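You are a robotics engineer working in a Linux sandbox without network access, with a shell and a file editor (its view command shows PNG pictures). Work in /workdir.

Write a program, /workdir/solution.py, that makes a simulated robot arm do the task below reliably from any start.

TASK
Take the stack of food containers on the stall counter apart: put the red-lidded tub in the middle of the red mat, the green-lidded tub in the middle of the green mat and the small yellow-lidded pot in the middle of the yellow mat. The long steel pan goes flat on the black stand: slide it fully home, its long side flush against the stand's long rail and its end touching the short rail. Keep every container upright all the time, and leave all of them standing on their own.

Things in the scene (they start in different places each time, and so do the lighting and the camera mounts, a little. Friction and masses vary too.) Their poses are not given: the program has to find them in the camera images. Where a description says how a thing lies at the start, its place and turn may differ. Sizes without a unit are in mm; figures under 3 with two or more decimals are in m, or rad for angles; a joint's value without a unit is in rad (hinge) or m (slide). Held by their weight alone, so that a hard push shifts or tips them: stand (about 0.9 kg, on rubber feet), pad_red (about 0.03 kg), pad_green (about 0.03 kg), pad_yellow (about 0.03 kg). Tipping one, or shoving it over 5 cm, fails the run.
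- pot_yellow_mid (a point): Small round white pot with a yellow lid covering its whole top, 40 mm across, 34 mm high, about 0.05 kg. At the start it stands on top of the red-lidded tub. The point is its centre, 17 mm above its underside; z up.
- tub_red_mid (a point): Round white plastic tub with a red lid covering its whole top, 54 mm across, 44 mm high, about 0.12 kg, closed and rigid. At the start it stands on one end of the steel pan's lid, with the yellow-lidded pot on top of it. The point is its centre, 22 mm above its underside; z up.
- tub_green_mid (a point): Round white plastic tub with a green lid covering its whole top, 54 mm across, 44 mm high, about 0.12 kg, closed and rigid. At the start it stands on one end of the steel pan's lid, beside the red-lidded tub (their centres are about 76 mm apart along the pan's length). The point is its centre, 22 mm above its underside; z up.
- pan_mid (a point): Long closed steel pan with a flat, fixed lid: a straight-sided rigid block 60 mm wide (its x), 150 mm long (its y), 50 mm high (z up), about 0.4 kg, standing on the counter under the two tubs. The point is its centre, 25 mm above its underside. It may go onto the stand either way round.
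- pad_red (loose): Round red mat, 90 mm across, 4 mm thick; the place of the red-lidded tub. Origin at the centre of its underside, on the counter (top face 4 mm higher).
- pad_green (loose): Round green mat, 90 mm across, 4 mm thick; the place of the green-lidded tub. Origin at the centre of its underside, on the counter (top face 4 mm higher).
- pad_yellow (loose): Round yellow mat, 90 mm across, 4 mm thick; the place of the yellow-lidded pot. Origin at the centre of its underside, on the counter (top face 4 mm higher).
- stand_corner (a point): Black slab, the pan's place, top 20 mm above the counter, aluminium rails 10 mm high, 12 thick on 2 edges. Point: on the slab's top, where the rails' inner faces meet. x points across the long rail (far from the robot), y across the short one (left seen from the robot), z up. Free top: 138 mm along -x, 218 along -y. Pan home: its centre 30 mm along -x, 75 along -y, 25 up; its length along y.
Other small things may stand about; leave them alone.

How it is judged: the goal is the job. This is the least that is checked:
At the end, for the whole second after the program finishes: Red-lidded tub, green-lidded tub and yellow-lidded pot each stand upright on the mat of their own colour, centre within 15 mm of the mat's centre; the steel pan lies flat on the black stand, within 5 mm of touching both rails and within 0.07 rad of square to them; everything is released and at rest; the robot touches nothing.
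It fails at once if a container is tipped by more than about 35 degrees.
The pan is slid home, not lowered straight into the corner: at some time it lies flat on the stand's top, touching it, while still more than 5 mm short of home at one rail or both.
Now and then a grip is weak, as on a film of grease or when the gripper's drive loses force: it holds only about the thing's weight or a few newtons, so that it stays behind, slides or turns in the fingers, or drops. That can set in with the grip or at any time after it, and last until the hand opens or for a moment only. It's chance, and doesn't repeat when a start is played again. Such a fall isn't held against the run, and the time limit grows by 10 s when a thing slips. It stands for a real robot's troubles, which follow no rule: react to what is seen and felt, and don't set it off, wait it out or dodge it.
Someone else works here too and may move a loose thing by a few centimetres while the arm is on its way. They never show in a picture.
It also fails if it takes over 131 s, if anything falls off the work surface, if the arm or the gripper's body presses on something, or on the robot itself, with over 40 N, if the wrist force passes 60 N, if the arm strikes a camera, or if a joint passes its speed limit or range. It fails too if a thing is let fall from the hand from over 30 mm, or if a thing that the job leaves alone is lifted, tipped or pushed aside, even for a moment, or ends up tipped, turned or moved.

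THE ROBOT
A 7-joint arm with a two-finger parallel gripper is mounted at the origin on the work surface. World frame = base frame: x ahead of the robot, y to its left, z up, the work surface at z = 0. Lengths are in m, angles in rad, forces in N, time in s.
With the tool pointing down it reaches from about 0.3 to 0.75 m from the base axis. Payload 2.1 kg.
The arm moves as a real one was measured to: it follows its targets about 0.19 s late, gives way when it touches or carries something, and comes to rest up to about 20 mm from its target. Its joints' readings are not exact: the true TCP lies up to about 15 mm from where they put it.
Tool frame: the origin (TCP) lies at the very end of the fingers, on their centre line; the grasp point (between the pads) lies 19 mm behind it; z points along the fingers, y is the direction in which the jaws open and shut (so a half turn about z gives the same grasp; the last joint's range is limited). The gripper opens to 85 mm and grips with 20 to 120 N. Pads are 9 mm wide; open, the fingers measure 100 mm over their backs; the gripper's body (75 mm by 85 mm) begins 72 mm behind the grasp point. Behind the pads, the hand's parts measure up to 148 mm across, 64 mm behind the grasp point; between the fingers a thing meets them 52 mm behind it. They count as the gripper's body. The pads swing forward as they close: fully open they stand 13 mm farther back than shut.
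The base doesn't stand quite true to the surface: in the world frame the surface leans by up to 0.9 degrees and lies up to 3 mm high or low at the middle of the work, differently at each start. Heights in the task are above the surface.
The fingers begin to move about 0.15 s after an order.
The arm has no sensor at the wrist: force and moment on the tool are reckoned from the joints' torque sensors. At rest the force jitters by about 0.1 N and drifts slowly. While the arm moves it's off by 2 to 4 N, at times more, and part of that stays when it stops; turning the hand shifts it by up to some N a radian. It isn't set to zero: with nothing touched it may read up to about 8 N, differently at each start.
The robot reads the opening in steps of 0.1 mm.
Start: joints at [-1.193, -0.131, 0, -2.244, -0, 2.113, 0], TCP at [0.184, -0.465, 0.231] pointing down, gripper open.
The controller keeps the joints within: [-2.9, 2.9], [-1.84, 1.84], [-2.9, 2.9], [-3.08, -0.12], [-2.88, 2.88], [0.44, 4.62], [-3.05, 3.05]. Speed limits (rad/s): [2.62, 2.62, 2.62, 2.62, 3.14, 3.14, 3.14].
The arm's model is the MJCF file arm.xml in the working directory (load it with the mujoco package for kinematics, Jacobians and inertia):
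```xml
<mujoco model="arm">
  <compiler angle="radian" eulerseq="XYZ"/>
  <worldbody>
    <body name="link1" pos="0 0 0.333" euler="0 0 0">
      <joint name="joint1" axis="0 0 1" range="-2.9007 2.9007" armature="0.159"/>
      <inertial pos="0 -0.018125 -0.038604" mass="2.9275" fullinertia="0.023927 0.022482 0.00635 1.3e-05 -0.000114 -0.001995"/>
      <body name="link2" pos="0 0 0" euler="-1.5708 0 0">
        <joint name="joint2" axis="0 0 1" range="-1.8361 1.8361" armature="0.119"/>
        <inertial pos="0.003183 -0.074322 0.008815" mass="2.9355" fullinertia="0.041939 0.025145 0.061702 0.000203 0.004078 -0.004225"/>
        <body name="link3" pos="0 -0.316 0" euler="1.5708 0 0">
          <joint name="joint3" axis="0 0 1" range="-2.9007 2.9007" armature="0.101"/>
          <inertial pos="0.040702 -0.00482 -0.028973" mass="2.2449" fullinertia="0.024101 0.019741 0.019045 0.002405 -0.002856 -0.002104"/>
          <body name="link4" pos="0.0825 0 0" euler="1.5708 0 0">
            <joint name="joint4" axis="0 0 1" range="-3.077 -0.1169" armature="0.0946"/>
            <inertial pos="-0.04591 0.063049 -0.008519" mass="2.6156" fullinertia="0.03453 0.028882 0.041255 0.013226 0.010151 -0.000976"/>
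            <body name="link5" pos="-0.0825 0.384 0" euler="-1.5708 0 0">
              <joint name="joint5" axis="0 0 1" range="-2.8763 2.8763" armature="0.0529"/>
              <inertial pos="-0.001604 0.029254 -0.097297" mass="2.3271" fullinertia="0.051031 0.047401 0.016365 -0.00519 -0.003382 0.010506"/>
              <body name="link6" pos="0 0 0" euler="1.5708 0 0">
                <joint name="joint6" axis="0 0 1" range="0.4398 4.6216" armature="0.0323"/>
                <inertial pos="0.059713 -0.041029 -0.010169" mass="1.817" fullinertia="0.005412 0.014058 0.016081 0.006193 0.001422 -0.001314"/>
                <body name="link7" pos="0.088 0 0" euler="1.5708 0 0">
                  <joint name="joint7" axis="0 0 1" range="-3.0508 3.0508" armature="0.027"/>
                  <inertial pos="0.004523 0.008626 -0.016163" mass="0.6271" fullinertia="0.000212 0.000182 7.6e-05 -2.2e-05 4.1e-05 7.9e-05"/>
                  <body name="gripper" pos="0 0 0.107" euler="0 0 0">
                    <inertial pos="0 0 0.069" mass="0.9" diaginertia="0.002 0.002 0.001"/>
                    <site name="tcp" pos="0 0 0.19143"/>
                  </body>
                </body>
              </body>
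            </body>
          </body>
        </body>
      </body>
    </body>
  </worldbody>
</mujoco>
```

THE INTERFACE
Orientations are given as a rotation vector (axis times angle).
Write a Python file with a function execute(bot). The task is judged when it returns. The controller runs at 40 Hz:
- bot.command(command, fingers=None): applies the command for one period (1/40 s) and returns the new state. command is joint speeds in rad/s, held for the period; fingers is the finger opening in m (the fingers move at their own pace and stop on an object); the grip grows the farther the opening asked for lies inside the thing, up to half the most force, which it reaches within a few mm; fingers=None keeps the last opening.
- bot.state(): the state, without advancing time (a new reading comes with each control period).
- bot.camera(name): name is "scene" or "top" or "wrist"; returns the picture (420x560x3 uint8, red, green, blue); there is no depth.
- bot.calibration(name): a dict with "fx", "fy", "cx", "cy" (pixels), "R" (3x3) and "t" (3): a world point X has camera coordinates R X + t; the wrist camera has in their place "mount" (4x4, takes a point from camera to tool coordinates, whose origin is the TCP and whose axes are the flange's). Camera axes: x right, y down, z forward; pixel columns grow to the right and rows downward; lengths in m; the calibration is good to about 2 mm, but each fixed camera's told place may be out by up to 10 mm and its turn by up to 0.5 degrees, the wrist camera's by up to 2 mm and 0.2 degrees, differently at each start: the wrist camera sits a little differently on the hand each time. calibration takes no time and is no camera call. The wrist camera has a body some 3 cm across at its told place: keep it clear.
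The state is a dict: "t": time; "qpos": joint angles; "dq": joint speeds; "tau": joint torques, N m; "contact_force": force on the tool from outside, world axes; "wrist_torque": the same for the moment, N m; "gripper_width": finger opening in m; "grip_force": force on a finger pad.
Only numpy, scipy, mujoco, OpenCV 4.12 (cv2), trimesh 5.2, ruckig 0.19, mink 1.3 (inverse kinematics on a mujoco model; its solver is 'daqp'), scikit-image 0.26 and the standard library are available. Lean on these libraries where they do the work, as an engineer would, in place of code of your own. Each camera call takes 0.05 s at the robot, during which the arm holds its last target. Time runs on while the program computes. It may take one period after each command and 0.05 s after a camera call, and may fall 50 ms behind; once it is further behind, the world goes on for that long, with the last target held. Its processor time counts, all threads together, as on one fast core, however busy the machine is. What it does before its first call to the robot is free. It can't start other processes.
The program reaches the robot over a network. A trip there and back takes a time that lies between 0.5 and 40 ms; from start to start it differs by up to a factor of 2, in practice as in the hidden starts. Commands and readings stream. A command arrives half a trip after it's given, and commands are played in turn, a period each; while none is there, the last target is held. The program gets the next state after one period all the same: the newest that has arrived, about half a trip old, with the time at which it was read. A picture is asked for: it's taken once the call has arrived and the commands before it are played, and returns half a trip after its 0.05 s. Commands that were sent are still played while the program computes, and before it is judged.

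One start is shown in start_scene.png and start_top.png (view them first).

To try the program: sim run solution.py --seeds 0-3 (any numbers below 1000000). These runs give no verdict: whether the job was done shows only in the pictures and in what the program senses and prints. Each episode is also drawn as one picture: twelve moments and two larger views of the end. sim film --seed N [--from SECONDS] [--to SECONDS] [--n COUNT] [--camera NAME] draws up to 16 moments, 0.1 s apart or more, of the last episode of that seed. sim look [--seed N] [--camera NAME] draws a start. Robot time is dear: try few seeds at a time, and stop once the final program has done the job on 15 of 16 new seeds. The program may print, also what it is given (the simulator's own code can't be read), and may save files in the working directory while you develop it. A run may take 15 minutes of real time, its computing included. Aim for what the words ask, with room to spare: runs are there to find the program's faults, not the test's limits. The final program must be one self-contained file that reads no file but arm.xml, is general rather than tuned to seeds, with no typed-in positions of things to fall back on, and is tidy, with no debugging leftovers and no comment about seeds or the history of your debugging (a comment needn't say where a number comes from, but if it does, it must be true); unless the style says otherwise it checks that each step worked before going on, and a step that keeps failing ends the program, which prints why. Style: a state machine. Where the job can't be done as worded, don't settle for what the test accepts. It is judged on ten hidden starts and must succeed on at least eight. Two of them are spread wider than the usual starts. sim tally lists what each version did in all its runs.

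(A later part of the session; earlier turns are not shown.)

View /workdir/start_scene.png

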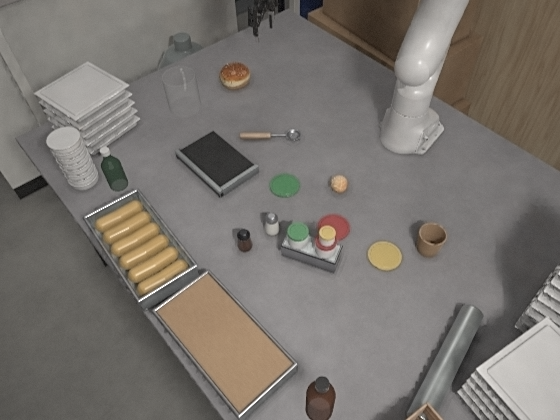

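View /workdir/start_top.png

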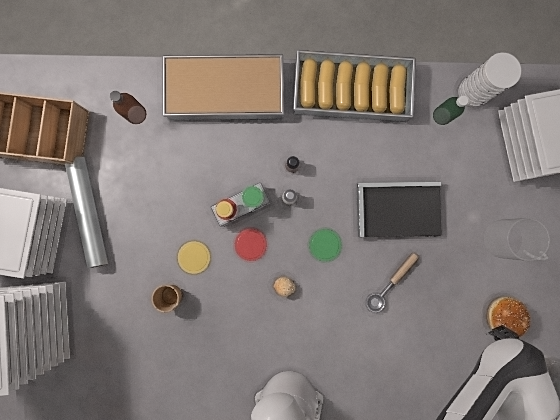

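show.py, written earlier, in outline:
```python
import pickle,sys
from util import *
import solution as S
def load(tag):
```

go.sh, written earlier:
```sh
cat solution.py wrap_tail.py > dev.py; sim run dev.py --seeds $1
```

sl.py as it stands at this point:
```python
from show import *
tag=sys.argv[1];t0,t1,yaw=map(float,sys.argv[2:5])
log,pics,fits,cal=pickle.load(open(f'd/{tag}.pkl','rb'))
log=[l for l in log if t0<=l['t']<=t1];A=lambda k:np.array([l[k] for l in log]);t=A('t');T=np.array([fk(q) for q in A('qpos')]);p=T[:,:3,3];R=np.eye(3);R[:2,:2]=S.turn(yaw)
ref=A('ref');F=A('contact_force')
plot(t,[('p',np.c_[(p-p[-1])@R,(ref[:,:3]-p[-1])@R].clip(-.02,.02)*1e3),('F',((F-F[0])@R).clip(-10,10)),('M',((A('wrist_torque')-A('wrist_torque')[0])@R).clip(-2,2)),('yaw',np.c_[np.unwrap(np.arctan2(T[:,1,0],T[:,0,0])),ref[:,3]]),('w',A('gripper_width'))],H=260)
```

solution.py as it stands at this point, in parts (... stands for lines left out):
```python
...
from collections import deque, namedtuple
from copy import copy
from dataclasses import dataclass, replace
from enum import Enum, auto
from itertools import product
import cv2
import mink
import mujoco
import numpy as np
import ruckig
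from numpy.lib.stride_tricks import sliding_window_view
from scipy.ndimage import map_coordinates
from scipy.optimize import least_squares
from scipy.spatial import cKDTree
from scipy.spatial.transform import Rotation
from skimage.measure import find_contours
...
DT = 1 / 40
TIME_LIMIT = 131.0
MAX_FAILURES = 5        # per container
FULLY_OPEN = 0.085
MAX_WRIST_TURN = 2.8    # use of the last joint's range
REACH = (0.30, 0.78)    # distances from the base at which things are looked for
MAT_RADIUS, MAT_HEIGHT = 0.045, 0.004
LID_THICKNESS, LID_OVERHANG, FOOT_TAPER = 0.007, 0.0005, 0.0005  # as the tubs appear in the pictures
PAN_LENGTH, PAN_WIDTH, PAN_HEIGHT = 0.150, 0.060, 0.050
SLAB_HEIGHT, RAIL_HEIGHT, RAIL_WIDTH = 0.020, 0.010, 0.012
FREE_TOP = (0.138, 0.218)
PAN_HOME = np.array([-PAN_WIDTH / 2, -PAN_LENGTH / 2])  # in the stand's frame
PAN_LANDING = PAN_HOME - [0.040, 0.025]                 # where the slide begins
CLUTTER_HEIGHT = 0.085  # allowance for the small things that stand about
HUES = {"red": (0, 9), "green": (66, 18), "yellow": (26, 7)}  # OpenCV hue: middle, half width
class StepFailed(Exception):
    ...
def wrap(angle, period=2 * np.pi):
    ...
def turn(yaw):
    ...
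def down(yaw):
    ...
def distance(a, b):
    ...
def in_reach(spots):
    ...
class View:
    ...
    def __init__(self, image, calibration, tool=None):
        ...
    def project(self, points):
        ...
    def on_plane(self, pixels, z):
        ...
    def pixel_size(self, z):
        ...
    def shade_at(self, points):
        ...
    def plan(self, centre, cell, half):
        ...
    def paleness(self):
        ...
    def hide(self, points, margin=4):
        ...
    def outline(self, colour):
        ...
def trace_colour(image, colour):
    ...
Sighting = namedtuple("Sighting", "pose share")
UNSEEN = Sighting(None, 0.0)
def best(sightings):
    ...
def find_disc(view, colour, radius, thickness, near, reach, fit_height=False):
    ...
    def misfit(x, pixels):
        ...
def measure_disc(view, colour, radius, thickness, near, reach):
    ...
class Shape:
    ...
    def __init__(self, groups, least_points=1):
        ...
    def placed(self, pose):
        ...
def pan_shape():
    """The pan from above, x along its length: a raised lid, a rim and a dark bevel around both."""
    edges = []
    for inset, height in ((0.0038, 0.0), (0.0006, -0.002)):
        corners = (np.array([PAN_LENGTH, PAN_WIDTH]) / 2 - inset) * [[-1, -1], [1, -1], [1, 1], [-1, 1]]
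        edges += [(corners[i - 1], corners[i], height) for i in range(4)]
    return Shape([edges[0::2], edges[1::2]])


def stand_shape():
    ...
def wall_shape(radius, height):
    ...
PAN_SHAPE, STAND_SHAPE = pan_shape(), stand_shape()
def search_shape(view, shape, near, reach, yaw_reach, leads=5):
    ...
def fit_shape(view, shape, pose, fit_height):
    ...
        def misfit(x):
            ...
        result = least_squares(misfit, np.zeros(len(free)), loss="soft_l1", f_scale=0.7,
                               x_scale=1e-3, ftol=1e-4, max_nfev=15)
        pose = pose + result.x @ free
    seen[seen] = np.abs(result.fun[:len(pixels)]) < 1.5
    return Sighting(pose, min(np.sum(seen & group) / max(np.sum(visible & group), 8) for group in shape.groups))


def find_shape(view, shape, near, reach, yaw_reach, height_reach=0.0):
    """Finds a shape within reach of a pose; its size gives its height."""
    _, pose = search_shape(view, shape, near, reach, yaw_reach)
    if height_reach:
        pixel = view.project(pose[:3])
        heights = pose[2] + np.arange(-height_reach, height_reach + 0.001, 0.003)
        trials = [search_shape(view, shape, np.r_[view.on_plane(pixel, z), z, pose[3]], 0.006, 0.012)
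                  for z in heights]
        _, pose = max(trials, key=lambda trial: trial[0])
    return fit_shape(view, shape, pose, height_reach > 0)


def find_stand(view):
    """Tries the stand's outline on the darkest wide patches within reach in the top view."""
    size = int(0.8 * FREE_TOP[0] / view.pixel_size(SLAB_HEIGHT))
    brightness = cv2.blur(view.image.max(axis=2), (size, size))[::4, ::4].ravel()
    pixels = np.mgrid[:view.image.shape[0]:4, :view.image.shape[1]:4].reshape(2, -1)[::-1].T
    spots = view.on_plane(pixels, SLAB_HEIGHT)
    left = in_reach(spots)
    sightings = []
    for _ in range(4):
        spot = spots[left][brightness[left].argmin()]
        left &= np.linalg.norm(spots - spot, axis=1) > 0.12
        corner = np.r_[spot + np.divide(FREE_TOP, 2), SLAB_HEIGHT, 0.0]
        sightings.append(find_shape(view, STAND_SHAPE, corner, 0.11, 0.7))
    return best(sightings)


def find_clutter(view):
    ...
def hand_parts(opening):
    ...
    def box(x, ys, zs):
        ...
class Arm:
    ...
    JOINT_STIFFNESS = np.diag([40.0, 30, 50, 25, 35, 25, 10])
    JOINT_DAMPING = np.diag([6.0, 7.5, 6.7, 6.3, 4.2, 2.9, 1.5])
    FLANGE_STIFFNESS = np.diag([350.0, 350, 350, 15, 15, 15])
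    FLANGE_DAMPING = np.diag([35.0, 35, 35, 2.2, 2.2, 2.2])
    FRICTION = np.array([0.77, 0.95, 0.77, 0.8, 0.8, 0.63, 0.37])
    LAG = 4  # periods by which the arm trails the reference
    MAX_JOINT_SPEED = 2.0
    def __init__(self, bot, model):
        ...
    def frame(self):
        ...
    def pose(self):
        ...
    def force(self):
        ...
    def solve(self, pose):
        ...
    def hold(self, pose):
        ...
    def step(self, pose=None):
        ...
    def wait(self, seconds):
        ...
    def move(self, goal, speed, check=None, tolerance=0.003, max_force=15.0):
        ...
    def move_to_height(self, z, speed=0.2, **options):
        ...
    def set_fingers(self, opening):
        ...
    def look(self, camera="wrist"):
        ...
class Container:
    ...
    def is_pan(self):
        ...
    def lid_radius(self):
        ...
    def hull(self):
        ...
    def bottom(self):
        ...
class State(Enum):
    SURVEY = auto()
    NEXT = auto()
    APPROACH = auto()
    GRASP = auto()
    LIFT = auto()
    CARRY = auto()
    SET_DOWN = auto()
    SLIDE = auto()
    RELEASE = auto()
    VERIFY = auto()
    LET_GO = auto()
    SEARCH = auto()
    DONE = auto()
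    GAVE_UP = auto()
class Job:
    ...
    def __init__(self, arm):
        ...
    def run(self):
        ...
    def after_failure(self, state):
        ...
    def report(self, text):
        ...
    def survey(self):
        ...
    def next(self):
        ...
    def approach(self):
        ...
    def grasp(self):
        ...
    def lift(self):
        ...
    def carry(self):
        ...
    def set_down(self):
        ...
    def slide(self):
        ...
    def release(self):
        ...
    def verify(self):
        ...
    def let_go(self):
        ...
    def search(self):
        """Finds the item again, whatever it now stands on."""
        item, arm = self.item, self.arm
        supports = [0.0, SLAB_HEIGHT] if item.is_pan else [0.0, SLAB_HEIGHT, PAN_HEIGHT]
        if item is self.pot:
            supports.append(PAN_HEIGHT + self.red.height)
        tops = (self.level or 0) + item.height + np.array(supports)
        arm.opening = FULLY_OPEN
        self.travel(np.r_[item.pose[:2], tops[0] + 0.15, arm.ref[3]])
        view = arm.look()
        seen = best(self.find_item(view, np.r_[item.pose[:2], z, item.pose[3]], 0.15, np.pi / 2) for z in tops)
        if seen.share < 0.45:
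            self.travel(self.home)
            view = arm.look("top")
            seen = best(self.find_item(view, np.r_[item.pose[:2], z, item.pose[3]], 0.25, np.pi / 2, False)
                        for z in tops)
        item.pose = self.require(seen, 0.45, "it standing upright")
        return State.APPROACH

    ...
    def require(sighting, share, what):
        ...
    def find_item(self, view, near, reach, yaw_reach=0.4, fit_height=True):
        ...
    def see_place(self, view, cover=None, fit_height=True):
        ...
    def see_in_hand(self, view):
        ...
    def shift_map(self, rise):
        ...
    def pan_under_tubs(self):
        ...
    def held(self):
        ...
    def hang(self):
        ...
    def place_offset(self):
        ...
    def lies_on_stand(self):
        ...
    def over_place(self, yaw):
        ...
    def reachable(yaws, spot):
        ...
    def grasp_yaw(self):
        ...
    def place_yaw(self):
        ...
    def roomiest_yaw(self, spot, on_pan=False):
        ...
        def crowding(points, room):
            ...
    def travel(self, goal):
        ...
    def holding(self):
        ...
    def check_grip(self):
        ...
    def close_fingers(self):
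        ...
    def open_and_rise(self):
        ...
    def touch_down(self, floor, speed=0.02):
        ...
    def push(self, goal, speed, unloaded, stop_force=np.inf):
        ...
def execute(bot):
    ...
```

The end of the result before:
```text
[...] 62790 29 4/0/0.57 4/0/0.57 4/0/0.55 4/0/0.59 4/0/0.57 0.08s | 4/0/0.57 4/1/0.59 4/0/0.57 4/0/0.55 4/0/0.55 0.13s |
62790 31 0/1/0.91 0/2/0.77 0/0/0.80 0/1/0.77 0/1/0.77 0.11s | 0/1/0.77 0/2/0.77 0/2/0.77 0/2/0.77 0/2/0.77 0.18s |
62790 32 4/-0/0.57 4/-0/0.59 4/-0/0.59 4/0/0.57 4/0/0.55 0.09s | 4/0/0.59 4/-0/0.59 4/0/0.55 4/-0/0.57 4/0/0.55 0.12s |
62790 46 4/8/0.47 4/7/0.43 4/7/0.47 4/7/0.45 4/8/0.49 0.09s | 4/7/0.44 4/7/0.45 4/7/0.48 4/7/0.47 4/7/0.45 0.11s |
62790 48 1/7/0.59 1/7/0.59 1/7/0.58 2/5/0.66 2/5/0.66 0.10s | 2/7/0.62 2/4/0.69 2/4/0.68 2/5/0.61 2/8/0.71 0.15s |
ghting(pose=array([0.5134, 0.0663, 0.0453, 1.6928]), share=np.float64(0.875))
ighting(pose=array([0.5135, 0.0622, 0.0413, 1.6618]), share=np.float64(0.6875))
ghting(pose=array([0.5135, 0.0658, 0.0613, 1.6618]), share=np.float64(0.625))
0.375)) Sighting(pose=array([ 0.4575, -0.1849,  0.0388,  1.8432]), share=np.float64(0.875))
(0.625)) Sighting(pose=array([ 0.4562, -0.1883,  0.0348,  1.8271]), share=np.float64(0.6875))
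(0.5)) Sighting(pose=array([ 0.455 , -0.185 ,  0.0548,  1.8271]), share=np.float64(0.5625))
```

```bash
cd /workdir; sed -i 's/seen.share < 0.45:/seen.share < 0.4:/; s/self.require(seen, 0.45, "it standing/self.require(seen, 0.4, "it standing/' solution.py; sh go.sh 4-7 > o; grep -v ' place \[' o
```

```text
seed 4: ran (96.79 s, 4.23 s of it while the program computed)
  peaks (forces smoothed over 0.04 s; joint_speed as a share of its limit): {'wrist_N': 9.27, 'joint_speed': 0.53}
  printed:
       7.2 s  yellow pot: in hand [-1.   1.5 23.4  0. ] slip [ 0.8  0.4 -1.1  0. ]
      13.0 s  yellow pot: touch 0.6
      14.7 s  yellow pot: off its place by [ 2.1 -1.3] mm and 0.000 rad
      21.5 s  red tub: in hand [-1.8  1.5 33.2  0. ] slip [ 0.1  0.1 -0.   0. ]
      28.1 s  red tub: touch 0.6
      29.9 s  red tub: off its place by [ 0.5 -0.8] mm and 0.000 rad
      36.6 s  green tub: in hand [-0.7  1.6 30.7  0. ] slip [-0.1  0.1  0.2  0. ]
      42.5 s  green tub: touch -0.4
      44.3 s  green tub: off its place by [ 1.2 -1.2] mm and 0.000 rad
      50.8 s  pan: in hand [-1.2  2.  29.5  0. ] slip [0.1 0.  0.  0. ]
      59.1 s  pan: touch -0.2
      63.1 s  pan: pushed [ 1.06210816 -9.78265999] drag 1.9
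      64.1 s  pan: pushed [ 1.18484072 -2.65962361] drag 1.9
      66.7 s  pan: off its place by [ 0.5 -3.2] mm and -0.002 rad
      72.0 s  pan: in hand [-1.5  2.  20.   0. ] slip [ 0.2  0.1 -0.2  0. ]
      77.7 s  pan: touch -0.3
      81.8 s  pan: pushed [  1.19615429 -10.11553779] drag 1.0
      83.4 s  pan: pushed [1.04195292 0.84074269] drag 1.0
      85.9 s  pan: off its place by [0.2 0.5] mm and -0.006 rad
      89.2 s  yellow pot: off its place by [ 2.2 -1.2] mm and 0.000 rad
      92.5 s  red tub: off its place by [ 0.7 -0.9] mm and 0.000 rad
      95.3 s  green tub: off its place by [ 1.2 -0.8] mm and 0.000 rad
      95.3 s  green tub: all containers are in their places
    log 62790
seed 5: ran (89.7 s, 3.48 s of it while the program computed)
  peaks (forces smoothed over 0.04 s; joint_speed as a share of its limit): {'wrist_N': 15.08, 'joint_speed': 0.48}
  printed:
       7.1 s  yellow pot: in hand [-0.9  2.4 22.6  0. ] slip [ 0.1 -0.2 -0.2  0. ]
      12.1 s  yellow pot: touch -0.7
      13.8 s  yellow pot: off its place by [ 1.8 -0.4] mm and 0.000 rad
      20.5 s  red tub: in hand [-1.9  2.3 32.6  0. ] slip [ 0.1  0.1 -0.1  0. ]
      27.4 s  red tub: touch 0.8
      29.2 s  red tub: off its place by [ 0.8 -1.5] mm and 0.000 rad
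      36.4 s  green tub: in hand [-0.6  2.1 31.7  0. ] slip [-0.2  0.1  0.1  0. ]
      41.9 s  green tub: touch -0.0
      43.7 s  green tub: off its place by [ 0.5 -0.7] mm and 0.000 rad
      51.2 s  pan: in hand [-5.1  1.7 34.3  0. ] slip [-0.2 -0.2 -6.6  0. ]
      51.2 s  pan: LIFT failed: it slips in the fingers
      61.0 s  pan: in hand [-5.1  4.7 27.3  0. ] slip [-0.   0.1 -0.2  0. ]
      69.9 s  pan: touch -3.8
      73.9 s  pan: pushed [ 0.03084288 -9.81860391] drag 1.0
      75.4 s  pan: pushed [0.03534096 0.9907651 ] drag 1.0
      78.0 s  pan: off its place by [-0.3 -2.3] mm and -0.004 rad
      81.5 s  yellow pot: off its place by [ 1.9 -0.4] mm and 0.000 rad
      85.3 s  red tub: off its place by [ 0.8 -1.4] mm and 0.000 rad
      88.3 s  green tub: off its place by [ 0.6 -0.8] mm and 0.000 rad
      88.3 s  green tub: all containers are in their places
    log 45392
seed 6: ran (74.94 s, 2.77 s of it while the program computed)
  peaks (forces smoothed over 0.04 s; joint_speed as a share of its limit): {'wrist_N': 9.75, 'joint_speed': 0.52}
  printed:
       7.2 s  yellow pot: in hand [-1.4  2.1 23.3  0. ] slip [ 0.6  0.2 -0.9  0. ]
      12.2 s  yellow pot: touch 0.1
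      13.9 s  yellow pot: off its place by [ 0.2 -2.3] mm and 0.000 rad
      20.5 s  red tub: in hand [-2.3  2.2 33.5  0. ] slip [-0.   0.1 -0.   0. ]
      26.0 s  red tub: touch 0.5
      27.8 s  red tub: off its place by [ 1.4 -1.6] mm and 0.000 rad
      34.3 s  green tub: in hand [-1.8  2.1 32.7  0. ] slip [-0.1  0.1  0.1  0. ]
      39.6 s  green tub: touch 1.1
      41.4 s  green tub: off its place by [ 1.7 -1.4] mm and 0.000 rad
      48.3 s  pan: in hand [-4.7  2.1 32.3  0. ] slip [ 0.   0.1 -0.   0. ]
      56.9 s  pan: touch -4.6
      61.0 s  pan: pushed [  0.16244138 -10.01001115] drag 1.4
      62.5 s  pan: pushed [0.00606581 1.31967676] drag 1.4
      65.0 s  pan: off its place by [-0.  -2.5] mm and -0.000 rad
      67.7 s  yellow pot: off its place by [ 0.1 -2.2] mm and 0.000 rad
      70.6 s  red tub: off its place by [ 1.4 -1.4] mm and 0.000 rad
      73.5 s  green tub: off its place by [ 1.6 -1.4] mm and 0.000 rad
      73.5 s  green tub: all containers are in their places
    log 50873
seed 7: ran (78.3 s, 2.33 s of it while the program computed)
  peaks (forces smoothed over 0.04 s; joint_speed as a share of its limit): {'wrist_N': 9.28, 'joint_speed': 0.57}
  printed:
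       6.0 s  yellow pot: in hand [-1.1  1.  22.6  0. ] slip [ 0.3 -0.  -0.4  0. ]
      11.7 s  yellow pot: touch 0.1
      13.4 s  yellow pot: off its place by [ 1.1 -1.8] mm and 0.000 rad
      20.4 s  red tub: in hand [-1.9  1.  32.   0. ] slip [ 0.1  0.2 -0.2  0. ]
      27.3 s  red tub: touch -0.3
      29.1 s  red tub: off its place by [ 0.9 -0.8] mm and 0.000 rad
      36.3 s  green tub: in hand [-0.4  1.3 32.4  0. ] slip [ 0.  -0.1  0.   0. ]
      41.7 s  green tub: touch 0.2
      43.5 s  green tub: off its place by [ 1.8 -1.6] mm and 0.000 rad
      52.8 s  pan: in hand [-4.3  0.8 32.4  0. ] slip [-0.   0.2 -0.2  0. ]
      59.5 s  pan: touch 2.1
      63.2 s  pan: pushed [-1.83114041 -8.82741313] drag 1.0
      64.7 s  pan: pushed [-1.67616314  0.10971497] drag 1.0
      67.3 s  pan: off its place by [-2.1 -0.1] mm and 0.006 rad
      70.0 s  yellow pot: off its place by [ 1.1 -1.8] mm and 0.000 rad
      73.5 s  red tub: off its place by [ 0.9 -0.8] mm and 0.000 rad
      76.9 s  green tub: off its place by [ 1.8 -1.5] mm and 0.000 rad
      76.9 s  green tub: all containers are in their places
    log 49739
seed 4 drawn, picture: /workdir/pics/film_14_4.png
seed 5 drawn, picture: /workdir/pics/film_14_5.png
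seed 6 drawn, picture: /workdir/pics/film_14_6.png
seed 7 drawn, picture: /workdir/pics/film_14_7.png
4 run
```

```bash
cd /workdir; python sl.py 62790 59.3 65 0.137; cp m.png m2.png; python show.py 45392 i 45 79
```

View /workdir/m2.png

View /workdir/m.png

View /workdir/pics/film_14_6.png

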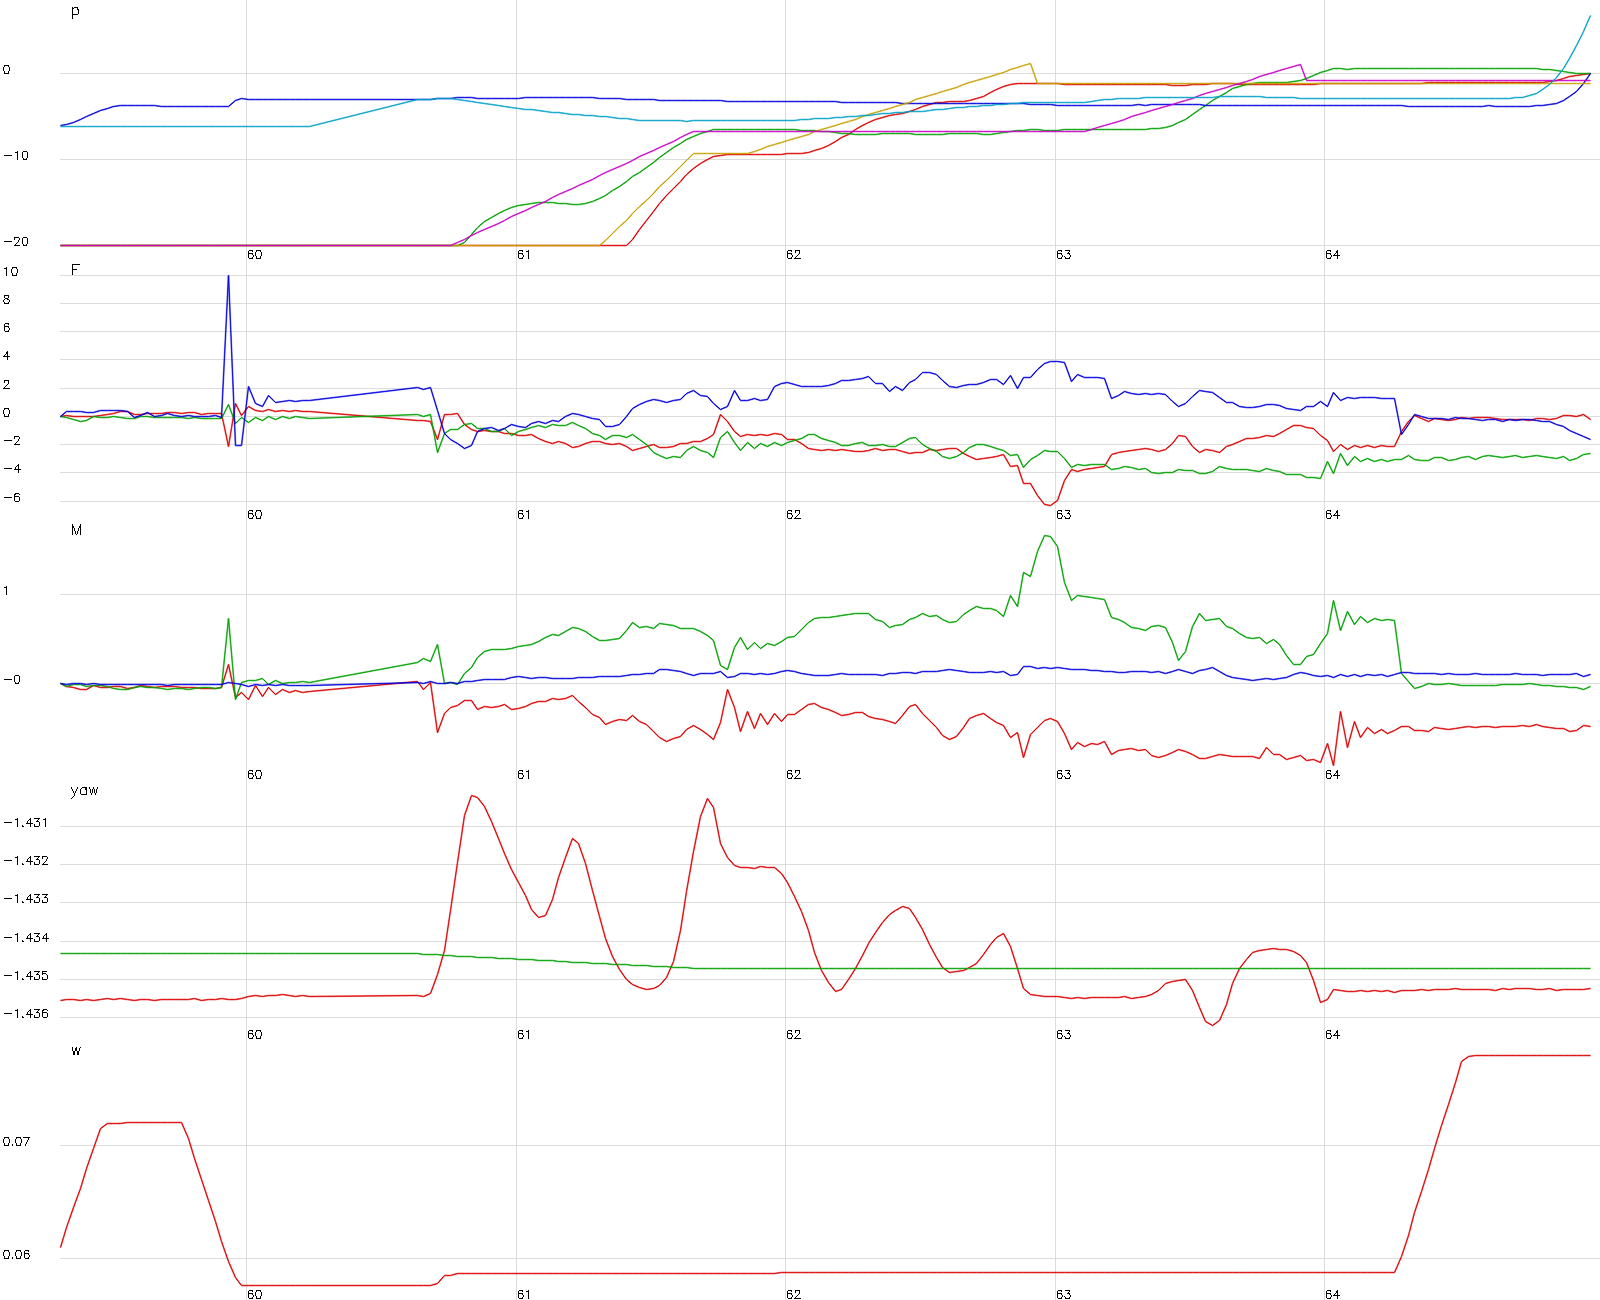

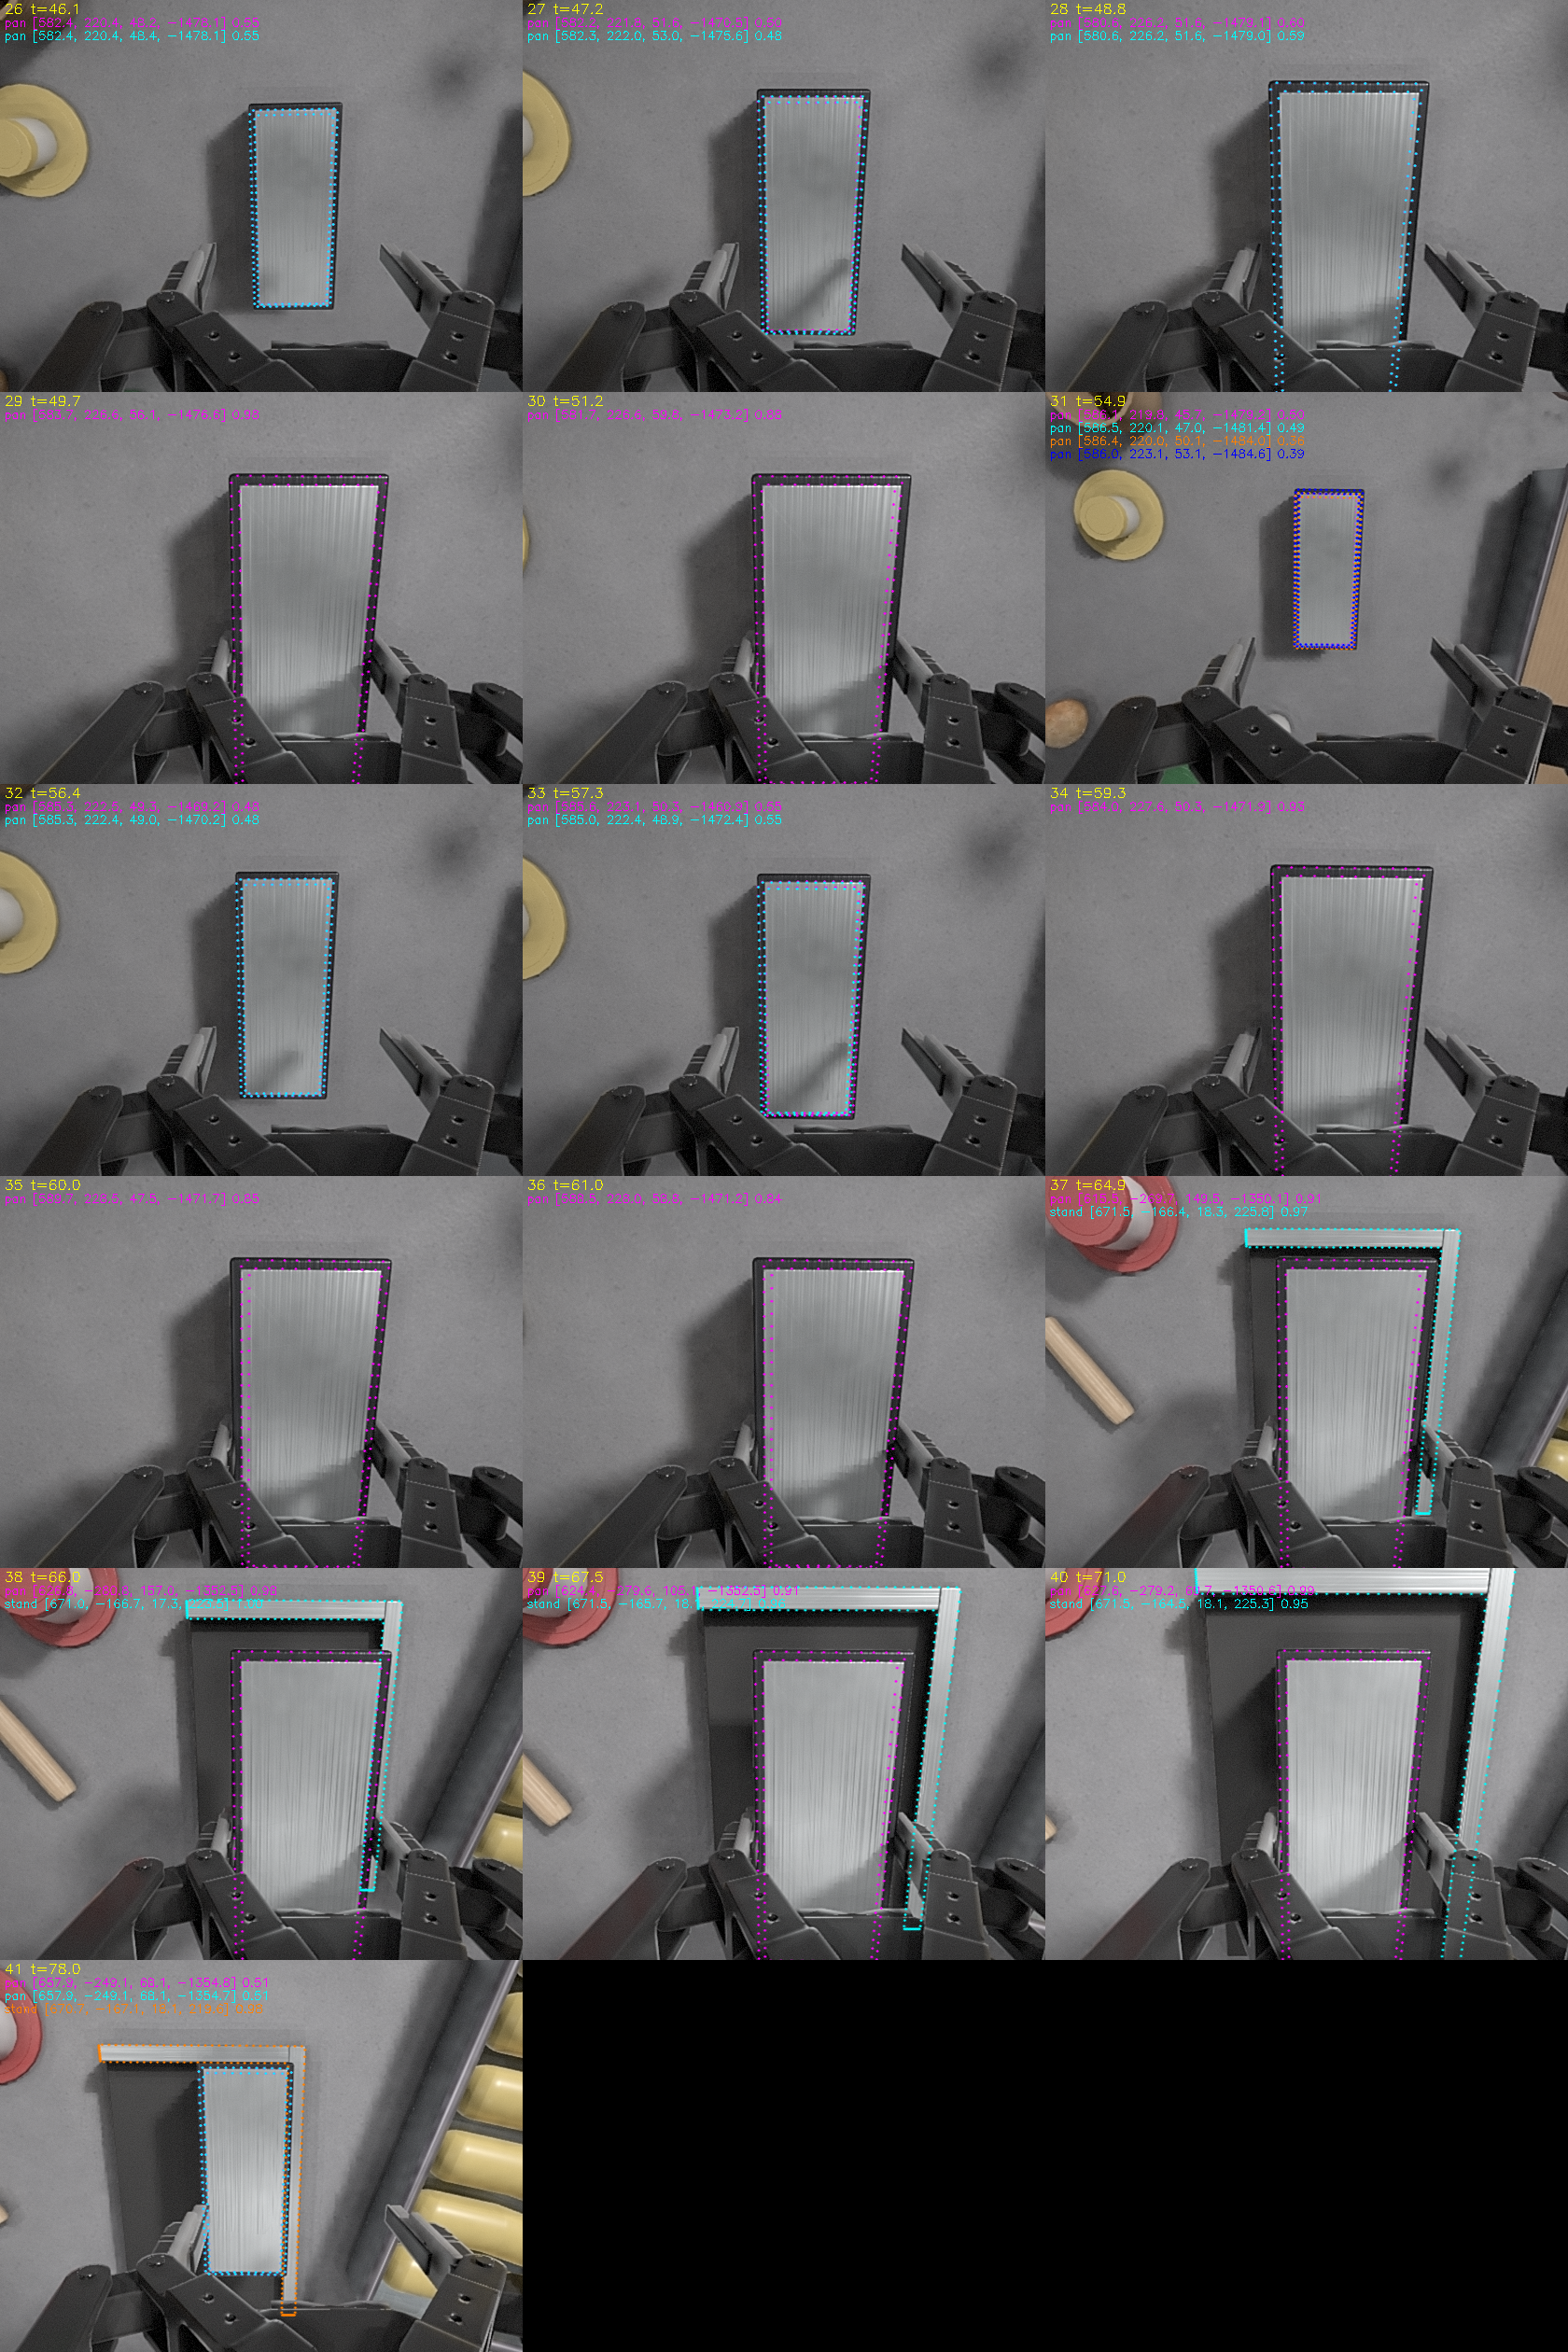

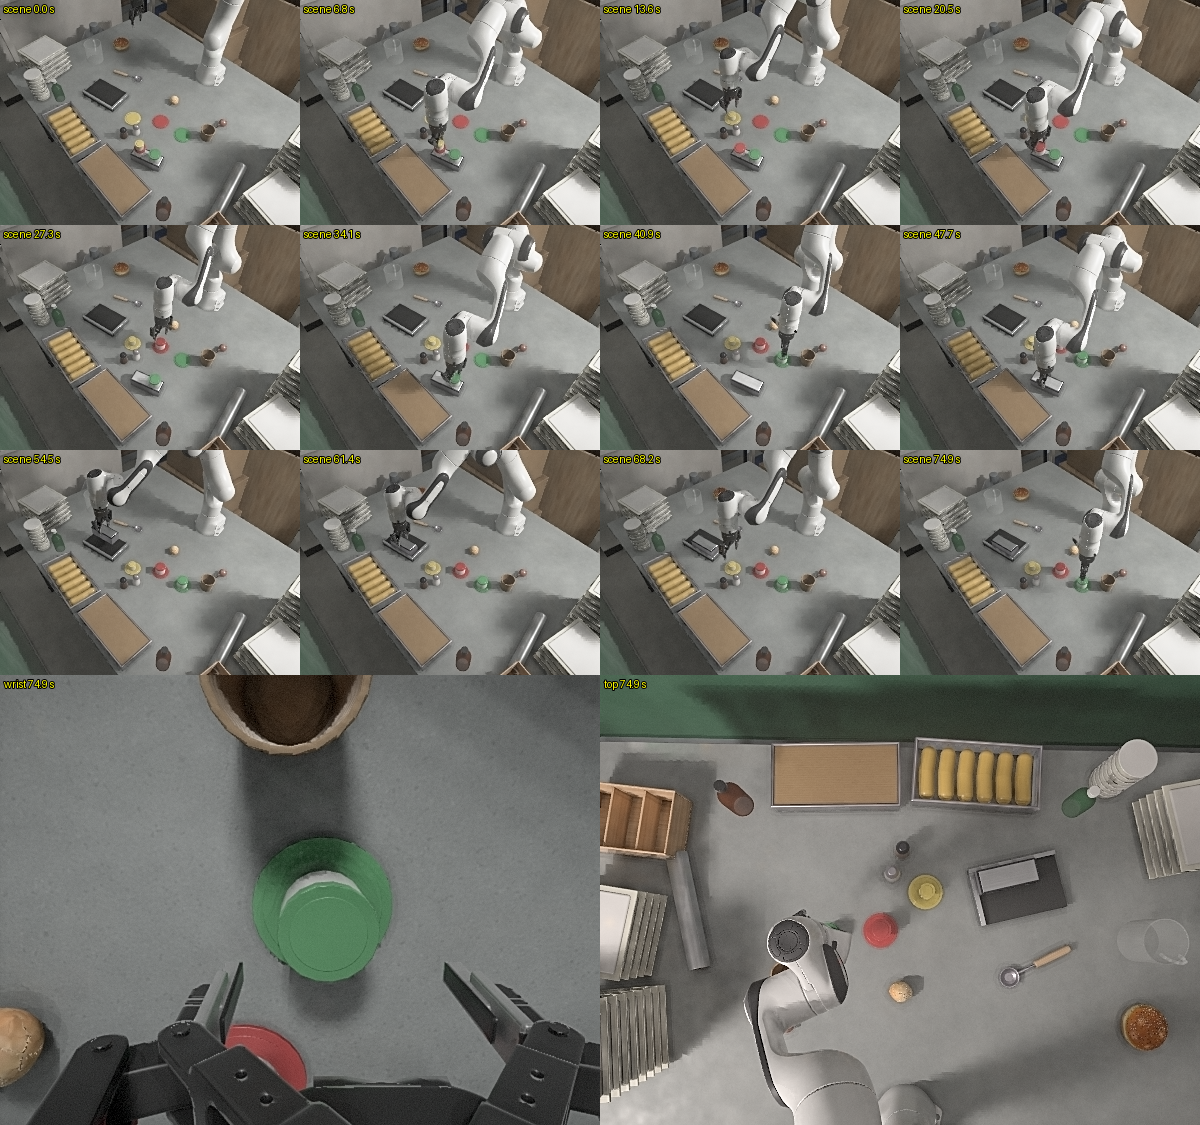

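```bash
cd /workdir; cat > gf.py <<'E'
import pickle,sys,numpy as np
for tag in sys.argv[1:]:
    log=pickle.load(open(f'd/{tag}.pkl','rb'))[0];o=[];prev=None;since=0
    for l in log:
        since=since+1 if prev and l['f']==prev['f'] else 0
        if prev and since>12 and (abs(l['grip_force']-prev['grip_force'])>4): o.append('%.2f gf %.1f->%.1f w %.1f'%(l['t'],prev['grip_force'],l['grip_force'],l['gripper_width']*1e3))
        if since==11 and l['f']<.05: o.append('[%.1f: %.0fN %.1f]'%(l['t'],l['grip_force'],l['gripper_width']*1e3))
        prev=l
    print(tag,*o)
E
python gf.py 62790 45392 50873 49739 49574 s1
cat > an13.py <<'E'
from show import *
import time,glob,re
src=open('solution.py').read()
# pan pictures with the hand closed on the pan: the true pose in the hand is the same in all of one grasp
cases=[]
for tag in ['s1','49574','62790','45392','50873','49739']:
    log,pics,fits,cal,views=load(tag)
    idx=sorted({f[0] for f in fits if isinstance(f[2][0],str) and f[2][0]=='pan'})
    for i in idx:
        fs=[f[4] for f in fits if f[0]==i and isinstance(f[2][0],str) and f[2][0]=='pan' and f[4][0] is not None]
        if fs and not(tag=='s1' and i>48) and not (tag=='49574' and i==33): cases.append((tag,i,views[i],max(fs,key=lambda f:f[1])[0],pics[i][2]['gripper_width']<.062))
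def variant(third,sat):
    s=src.replace("+ 0.05\n","+ %g\n"%sat)
    if third: s=s.replace("    return Shape([edges[0::2], edges[1::2]])\n","    c=(np.array([PAN_LENGTH, PAN_WIDTH]) / 2 +%g) * [[-1, -1], [1, -1], [1, 1], [-1, 1]]\n    edges+=[(c[i],c[i-1],-.003) for i in range(4)]\n    return Shape([edges[0::2], edges[1::2]])\n"%third)
    g={'__name__':'show'};exec(s,g);return g
V=[variant(*a) for a in[(0,.05),(.0007,.05),(.0007,.12),(0,.12)]]
for tag,i,v,p,h in cases[int(sys.argv[1])::4]:
    o=[]
    for g in V:
        rng=np.random.default_rng(0)
        R=[g['find_shape'](v,g['PAN_SHAPE'],p+rng.uniform(-1,1,4)*[.003,.003,.004,.02],.006,.03,.012) for _ in range(3)]
        o.append(' '.join('%5.1f'%(r.pose[2]*1e3) if r.pose is not None else ' None' for r in R)+' %.2f |'%min(r.share for r in R))
    print('%6s %2d %d'%(tag,i,h),*o)
E
for k in 0 1 2 3; do OMP_NUM_THREADS=1 python an13.py $k > o$k & done; wait; sort o0 o1 o2 o3
```

```text
62790 [6.2: 60N 37.4] [20.6: 63N 51.9] [35.6: 26N 53.0] [49.7: 67N 57.9] [60.2: 66N 57.6] 60.73 gf 62.5->41.2 w 58.5 [71.0: 65N 57.4] [78.8: 65N 57.2]
45392 [6.1: 60N 37.4] [19.6: 63N 51.9] [35.4: 64N 51.8] [49.6: 68N 58.0] [59.9: 68N 58.0] [71.0: 65N 57.8]
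50873 [6.2: 62N 37.1] [19.5: 63N 51.7] [33.3: 64N 51.6] [47.2: 66N 57.8] [58.0: 67N 57.5]
49739 [5.0: 61N 37.2] [19.4: 64N 51.7] [35.3: 64N 51.7] [51.1: 67N 57.8] [60.6: 66N 57.5]
49574 [5.5: 62N 37.2] 12.43 gf 61.7->66.4 w 37.2 [20.4: 64N 51.8] [35.6: 36N 52.6] [49.3: 67N 57.8] [58.9: 64N 57.1]
s1 [5.3: 0N 49.1] 5.41 gf 0.0->34.3 w 38.2 5.43 gf 34.3->61.6 w 37.1 [18.5: 0N 63.1] 18.57 gf 0.0->43.3 w 52.4 18.59 gf 43.3->64.6 w 51.6 [38.8: 0N 63.1] 38.85 gf 0.2->10.6 w 55.7 38.88 gf 10.6->63.8 w 52.9 [56.4: 0N 63.1] 56.49 gf 0.0->46.5 w 52.4 56.52 gf 46.5->65.4 w 51.8 [75.1: 21N 59.3] [86.5: 68N 57.4]
    s1 44 0  53.7  53.6  53.7 0.70 |  55.5  55.8  55.6 0.72 |  55.5  55.8  55.5 0.71 |  53.6  53.6  52.9 0.70 |
    s1 45 0  52.9  53.2  52.9 0.74 |  54.7  53.9  54.7 0.65 |  54.7  53.9  54.7 0.65 |  52.9  53.2  52.9 0.74 |
    s1 46 0  53.1  53.1  53.1 0.91 |  53.1  53.1  53.1 0.94 |  53.1  53.1  53.1 0.94 |  53.1  53.1  53.1 0.91 |
    s1 47 1  52.7  52.8  52.7 0.91 |  52.7  52.7  52.7 0.94 |  52.7  52.7  52.7 0.94 |  52.7  52.8  52.7 0.91 |
    s1 48 1  65.8  65.8  65.9 0.91 |  65.8  65.8  65.8 0.94 |  65.8  65.8  65.8 0.94 |  65.8  65.8  65.9 0.91 |
 45392 26 0  48.0  48.1  48.5 0.55 |  55.6  56.0  55.3 0.69 |  55.6  56.0  55.4 0.69 |  48.0  48.1  48.5 0.55 |
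 45392 27 0  50.4  49.9  52.0 0.49 |  54.5  55.3  54.6 0.67 |  54.5  55.3  54.6 0.67 |  50.4  49.9  54.9 0.49 |
 45392 28 0  49.5  49.4  49.5 0.89 |  55.5  55.4  55.5 0.99 |  55.5  55.5  55.5 0.99 |  49.5  49.4  49.5 0.89 |
 45392 29 1  56.1  49.7  56.1 0.86 |  55.8  55.8  55.8 0.99 |  55.8  47.8  55.8 0.83 |  56.1  49.8  49.8 0.86 |
 45392 30 1  66.2  59.7  57.7 0.84 |  65.7  57.8  65.8 0.79 |  65.8  57.8  65.8 0.79 |  66.2  59.7  57.7 0.84 |
 45392 31 0  45.4  46.0  45.2 0.49 |  55.1  55.4  53.3 0.50 |  55.1  55.4  53.3 0.50 |  45.4  45.9  45.2 0.50 |
 45392 32 0  48.3  51.3  50.6 0.50 |  55.1  55.0  55.2 0.74 |  55.2  55.0  55.2 0.74 |  48.6  51.3  50.6 0.50 |
 45392 33 0  49.3  51.1  50.3 0.41 |  53.5  54.4  55.7 0.64 |  55.8  54.4  55.7 0.69 |  49.3  51.1  50.3 0.41 |
 45392 34 0  55.9  55.9  49.7 0.91 |  55.6  55.6  55.6 0.98 |  55.6  55.6  55.6 0.99 |  55.9  55.9  49.7 0.91 |
 45392 35 1  50.0  50.0  47.6 0.85 |  55.8  55.8  55.8 0.99 |  55.8  55.8  55.8 0.99 |  50.0  50.0  47.8 0.85 |
 45392 36 1  61.2  61.2  61.2 0.87 |  61.4  67.0  67.1 0.62 |  59.0  67.0  67.1 0.83 |  58.8  61.2  61.2 0.84 |
 45392 37 1 156.0 149.5 156.0 0.91 | 159.3 149.4 149.3 0.74 | 159.3 159.3 149.3 0.74 | 156.0 156.0 156.0 0.91 |
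 45392 38 1 150.5 157.1 150.5 0.90 | 156.7 156.7 156.7 0.97 | 156.7 156.7 156.7 0.79 | 157.0 150.5 150.5 0.90 |
 45392 39 1 105.0 105.0 105.1 0.91 | 104.9 111.0 104.9 0.93 | 104.9 111.0 104.9 0.93 | 105.0 105.0 105.0 0.91 |
 45392 40 1  69.7  63.1  69.8 0.90 |  69.3  61.4  69.4 0.82 |  69.3  61.4  69.4 0.82 |  69.7  63.1  69.7 0.90 |
 45392 41 0  68.2  68.1  67.9 0.51 |  71.5  71.5  71.4 0.77 |  71.1  70.8  71.4 0.73 |  68.0  68.1  67.9 0.51 |
 49574 26 0  52.9  50.5  52.4 0.50 |  54.4  54.2  54.3 0.78 |  54.4  54.2  54.3 0.78 |  48.7  52.9  52.4 0.50 |
 49574 27 0  53.8  54.2  53.8 0.77 |  55.0  54.5  55.0 0.72 |  55.0  54.5  55.0 0.72 |  54.1  54.2  53.7 0.73 |
 49574 28 0  55.3  55.3  55.2 0.90 |  55.0  55.0  55.0 0.94 |  55.0  55.0  55.0 0.94 |  55.4  55.3  55.4 0.91 |
 49574 29 1  47.8  47.8  55.6 0.86 |  37.5  47.9  55.4 0.82 |  37.5  47.9  55.4 0.82 |  49.0  47.8  55.6 0.80 |
 49574 30 1  56.8  56.8  64.6 0.89 |  46.5  56.7  64.4 0.79 |  46.5  56.7  64.4 0.79 |  56.8  56.8  64.6 0.89 |
 49574 31 1 160.0 160.2 167.3 0.88 | 159.1 160.4 166.9 0.65 | 160.4 160.4 166.9 0.65 | 160.0 160.2 159.3 0.88 |
 49574 32 1 127.1 127.3 134.4 0.88 | 102.9 126.3 134.0 0.62 | 118.2 126.3 134.0 0.79 | 127.1 127.3 134.4 0.88 |
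 49574 34 0  70.0  72.2  72.0 0.59 |  73.1  72.9  74.1 0.57 |  75.9  72.9  75.8 0.60 |  70.0  72.3  72.0 0.59 |
 49739 25 0  48.4  45.0  49.0 0.50 |  50.0  52.6  52.2 0.57 |  50.0  52.6  52.2 0.57 |  48.1  49.0  49.0 0.50 |
 49739 26 0  50.1  51.8  50.2 0.51 |  52.6  51.9  52.7 0.66 |  52.6  51.9  52.7 0.66 |  50.1  51.8  50.2 0.51 |
 49739 27 0  49.8  49.9  49.8 0.50 |  52.1  51.9  52.7 0.68 |  52.1  51.9  52.7 0.68 |  49.8  49.9  49.8 0.50 |
 49739 28 0  52.7  52.7  52.7 1.00 |  52.4  52.4  52.4 1.00 |  52.4  52.4  52.4 1.00 |  52.7  52.7  52.7 1.00 |
 49739 29 1  52.8  52.8  52.8 1.00 |  52.6  52.6  52.6 1.00 |  52.6  52.6  52.6 1.00 |  52.8  52.8  52.8 1.00 |
 49739 30 1  62.4  62.4  62.4 1.00 |  62.1  62.1  62.1 1.00 |  62.1  62.1  62.1 1.00 |  62.4  62.4  62.4 1.00 |
 49739 31 1 152.5 152.5 152.5 0.95 | 152.1 152.1 152.1 0.35 | 152.1 152.1 152.1 0.35 | 152.5 152.5 152.5 0.95 |
 49739 32 1 121.2 121.2 121.2 1.00 | 120.8 120.7 120.7 0.35 | 120.8 120.7 120.8 0.35 | 121.2 121.2 121.2 1.00 |
 49739 33 1  79.2  79.2  79.2 0.91 |  78.8  78.8  78.8 0.44 |  78.8  78.8  78.8 0.44 |  79.2  79.2  79.2 0.91 |
 49739 34 0  76.0  75.9  76.2 0.51 |  77.0  77.0  77.0 0.61 |  77.0  77.0  77.0 0.61 |  76.0  75.9  76.2 0.51 |
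 50873 25 0  54.3  55.0  54.5 0.47 |  52.6  55.8  55.6 0.32 |  55.7  55.8  55.6 0.54 |  54.9  54.7  53.2 0.44 |
 50873 26 0  56.2  56.2  56.2 0.50 |  56.3  56.5  56.3 0.57 |  56.3  56.5  56.3 0.57 |  56.2  56.2  56.2 0.50 |
 50873 27 0  57.8  57.8  57.8 1.00 |  57.4  57.5  57.5 1.00 |  57.4  57.5  57.4 1.00 |  57.8  57.8  57.8 1.00 |
 50873 28 1  57.7  50.9  50.9 0.71 |  57.4  57.4  57.4 0.97 |  57.4  57.4  57.4 0.97 |  57.7  51.0  50.9 0.71 |
 50873 29 1  70.7  63.9  70.5 0.73 |  70.4  70.4  70.3 0.96 |  70.4  70.4  70.3 0.96 |  70.7  63.9  63.9 0.55 |
 50873 30 1 150.8 150.8 150.8 0.82 | 157.2 157.2 157.2 0.38 | 157.2 157.2 157.3 0.41 | 150.8 150.8 150.8 0.82 |
 50873 31 1 151.5 151.4 151.5 0.84 | 157.9 157.9 157.9 0.68 | 157.9 157.9 157.9 0.68 | 151.5 151.4 151.5 0.84 |
 50873 32 1 128.5 121.4 121.4 0.83 | 128.2 128.0 136.7 0.62 | 128.0 128.0 136.7 0.62 | 128.4 128.5 121.4 0.83 |
 50873 33 1  77.4  70.3  70.3 0.79 |  70.3  77.1  77.1 0.65 |  70.3  77.1  77.1 0.65 |  70.3  70.3  70.4 0.79 |
 50873 34 0  75.8  75.7  75.8 0.51 |  76.1  76.1  76.1 0.53 |  76.0  76.1  76.1 0.50 |  75.8  75.7  75.7 0.51 |
 62790 28 0  53.6  53.5  53.6 0.75 |  55.4  55.3  55.4 0.81 |  55.4  55.1  55.3 0.78 |  53.6  53.5  53.6 0.75 |
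 62790 29 0  54.4  53.9  54.4 0.68 |  54.6  55.2  55.0 0.72 |  54.8  55.2  55.0 0.72 |  54.4  53.9  54.4 0.68 |
 62790 30 0  53.8  53.9  53.9 0.98 |  54.0  54.0  54.0 0.99 |  54.0  54.0  54.0 0.99 |  53.8  53.9  53.9 0.98 |
 62790 31 1  53.7  53.6  53.6 0.95 |  53.9  53.8  53.9 0.97 |  53.9  53.8  53.9 0.97 |  53.7  53.6  53.6 0.95 |
 62790 32 1  66.1  66.1  66.1 0.98 |  66.2  66.2  58.7 0.82 |  66.2  66.2  66.2 0.99 |  66.1  66.1  66.1 0.98 |
 62790 33 1 153.6 153.6 153.6 0.68 | 154.6 163.7 164.3 0.55 | 147.0 163.9 164.3 0.38 | 153.6 153.6 153.6 0.68 |
 62790 34 1 152.6 152.7 152.7 0.77 | 153.2 153.3 153.3 0.71 | 153.2 153.3 153.3 0.71 | 152.6 152.7 152.7 0.77 |
 62790 35 1 117.8 117.8 117.8 0.77 | 124.6 118.1 111.0 0.53 | 124.6 118.1 124.5 0.65 | 117.8 117.8 117.8 0.77 |
 62790 36 1  73.8  73.8  73.8 0.94 |  57.9  74.1  66.8 0.65 |  74.2  80.8  74.0 0.51 |  73.8  73.8  73.8 0.93 |
 62790 37 0  81.5  79.2  81.2 0.67 |  78.9  85.1  85.3 0.49 |  78.9  85.1  85.8 0.42 |  81.5  83.7  84.2 0.71 |
 62790 38 0  79.4  82.1  79.9 0.60 |  84.9  80.9  85.1 0.50 |  85.1  84.5  85.0 0.68 |  79.4  83.4  83.3 0.52 |
 62790 39 0  78.9  83.6  82.6 0.59 |  83.1  83.1  84.0 0.66 |  83.1  83.1  84.0 0.66 |  83.0  83.6  82.6 0.64 |
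 62790 40 0  74.2  74.3  74.3 0.73 |  82.3  74.9  80.9 0.68 |  74.9  74.9  82.8 0.65 |  74.2  74.3  74.3 0.73 |
 62790 41 1  73.5  73.5  73.5 0.95 |  73.8  73.8  73.9 0.53 |  81.5  73.8  73.9 0.53 |  73.5  73.5  73.5 0.91 |
 62790 42 1  83.6  83.5  83.5 0.86 |  84.0  83.9  84.0 0.82 |  84.0  83.9  84.0 0.82 |  83.6  83.6  83.5 0.86 |
 62790 43 1 154.7 154.7 154.7 0.86 | 159.7 159.3 159.3 0.72 | 159.7 159.2 159.7 0.71 | 154.7 154.7 154.7 0.86 |
 62790 44 1 121.0 121.0 121.0 0.91 | 125.4 128.4 126.3 0.57 | 121.3 121.3 127.5 0.55 | 121.0 121.0 121.0 0.91 |
 62790 45 1  74.0  74.0  74.0 0.89 |  79.9  74.0  74.3 0.48 |  74.2  74.2  74.3 0.69 |  74.0  74.0  74.0 0.89 |
 62790 46 0  79.0  83.1  78.4 0.67 |  81.8  84.0  83.6 0.71 |  83.5  84.0  83.6 0.74 |  82.3  83.1  82.1 0.71 |
```

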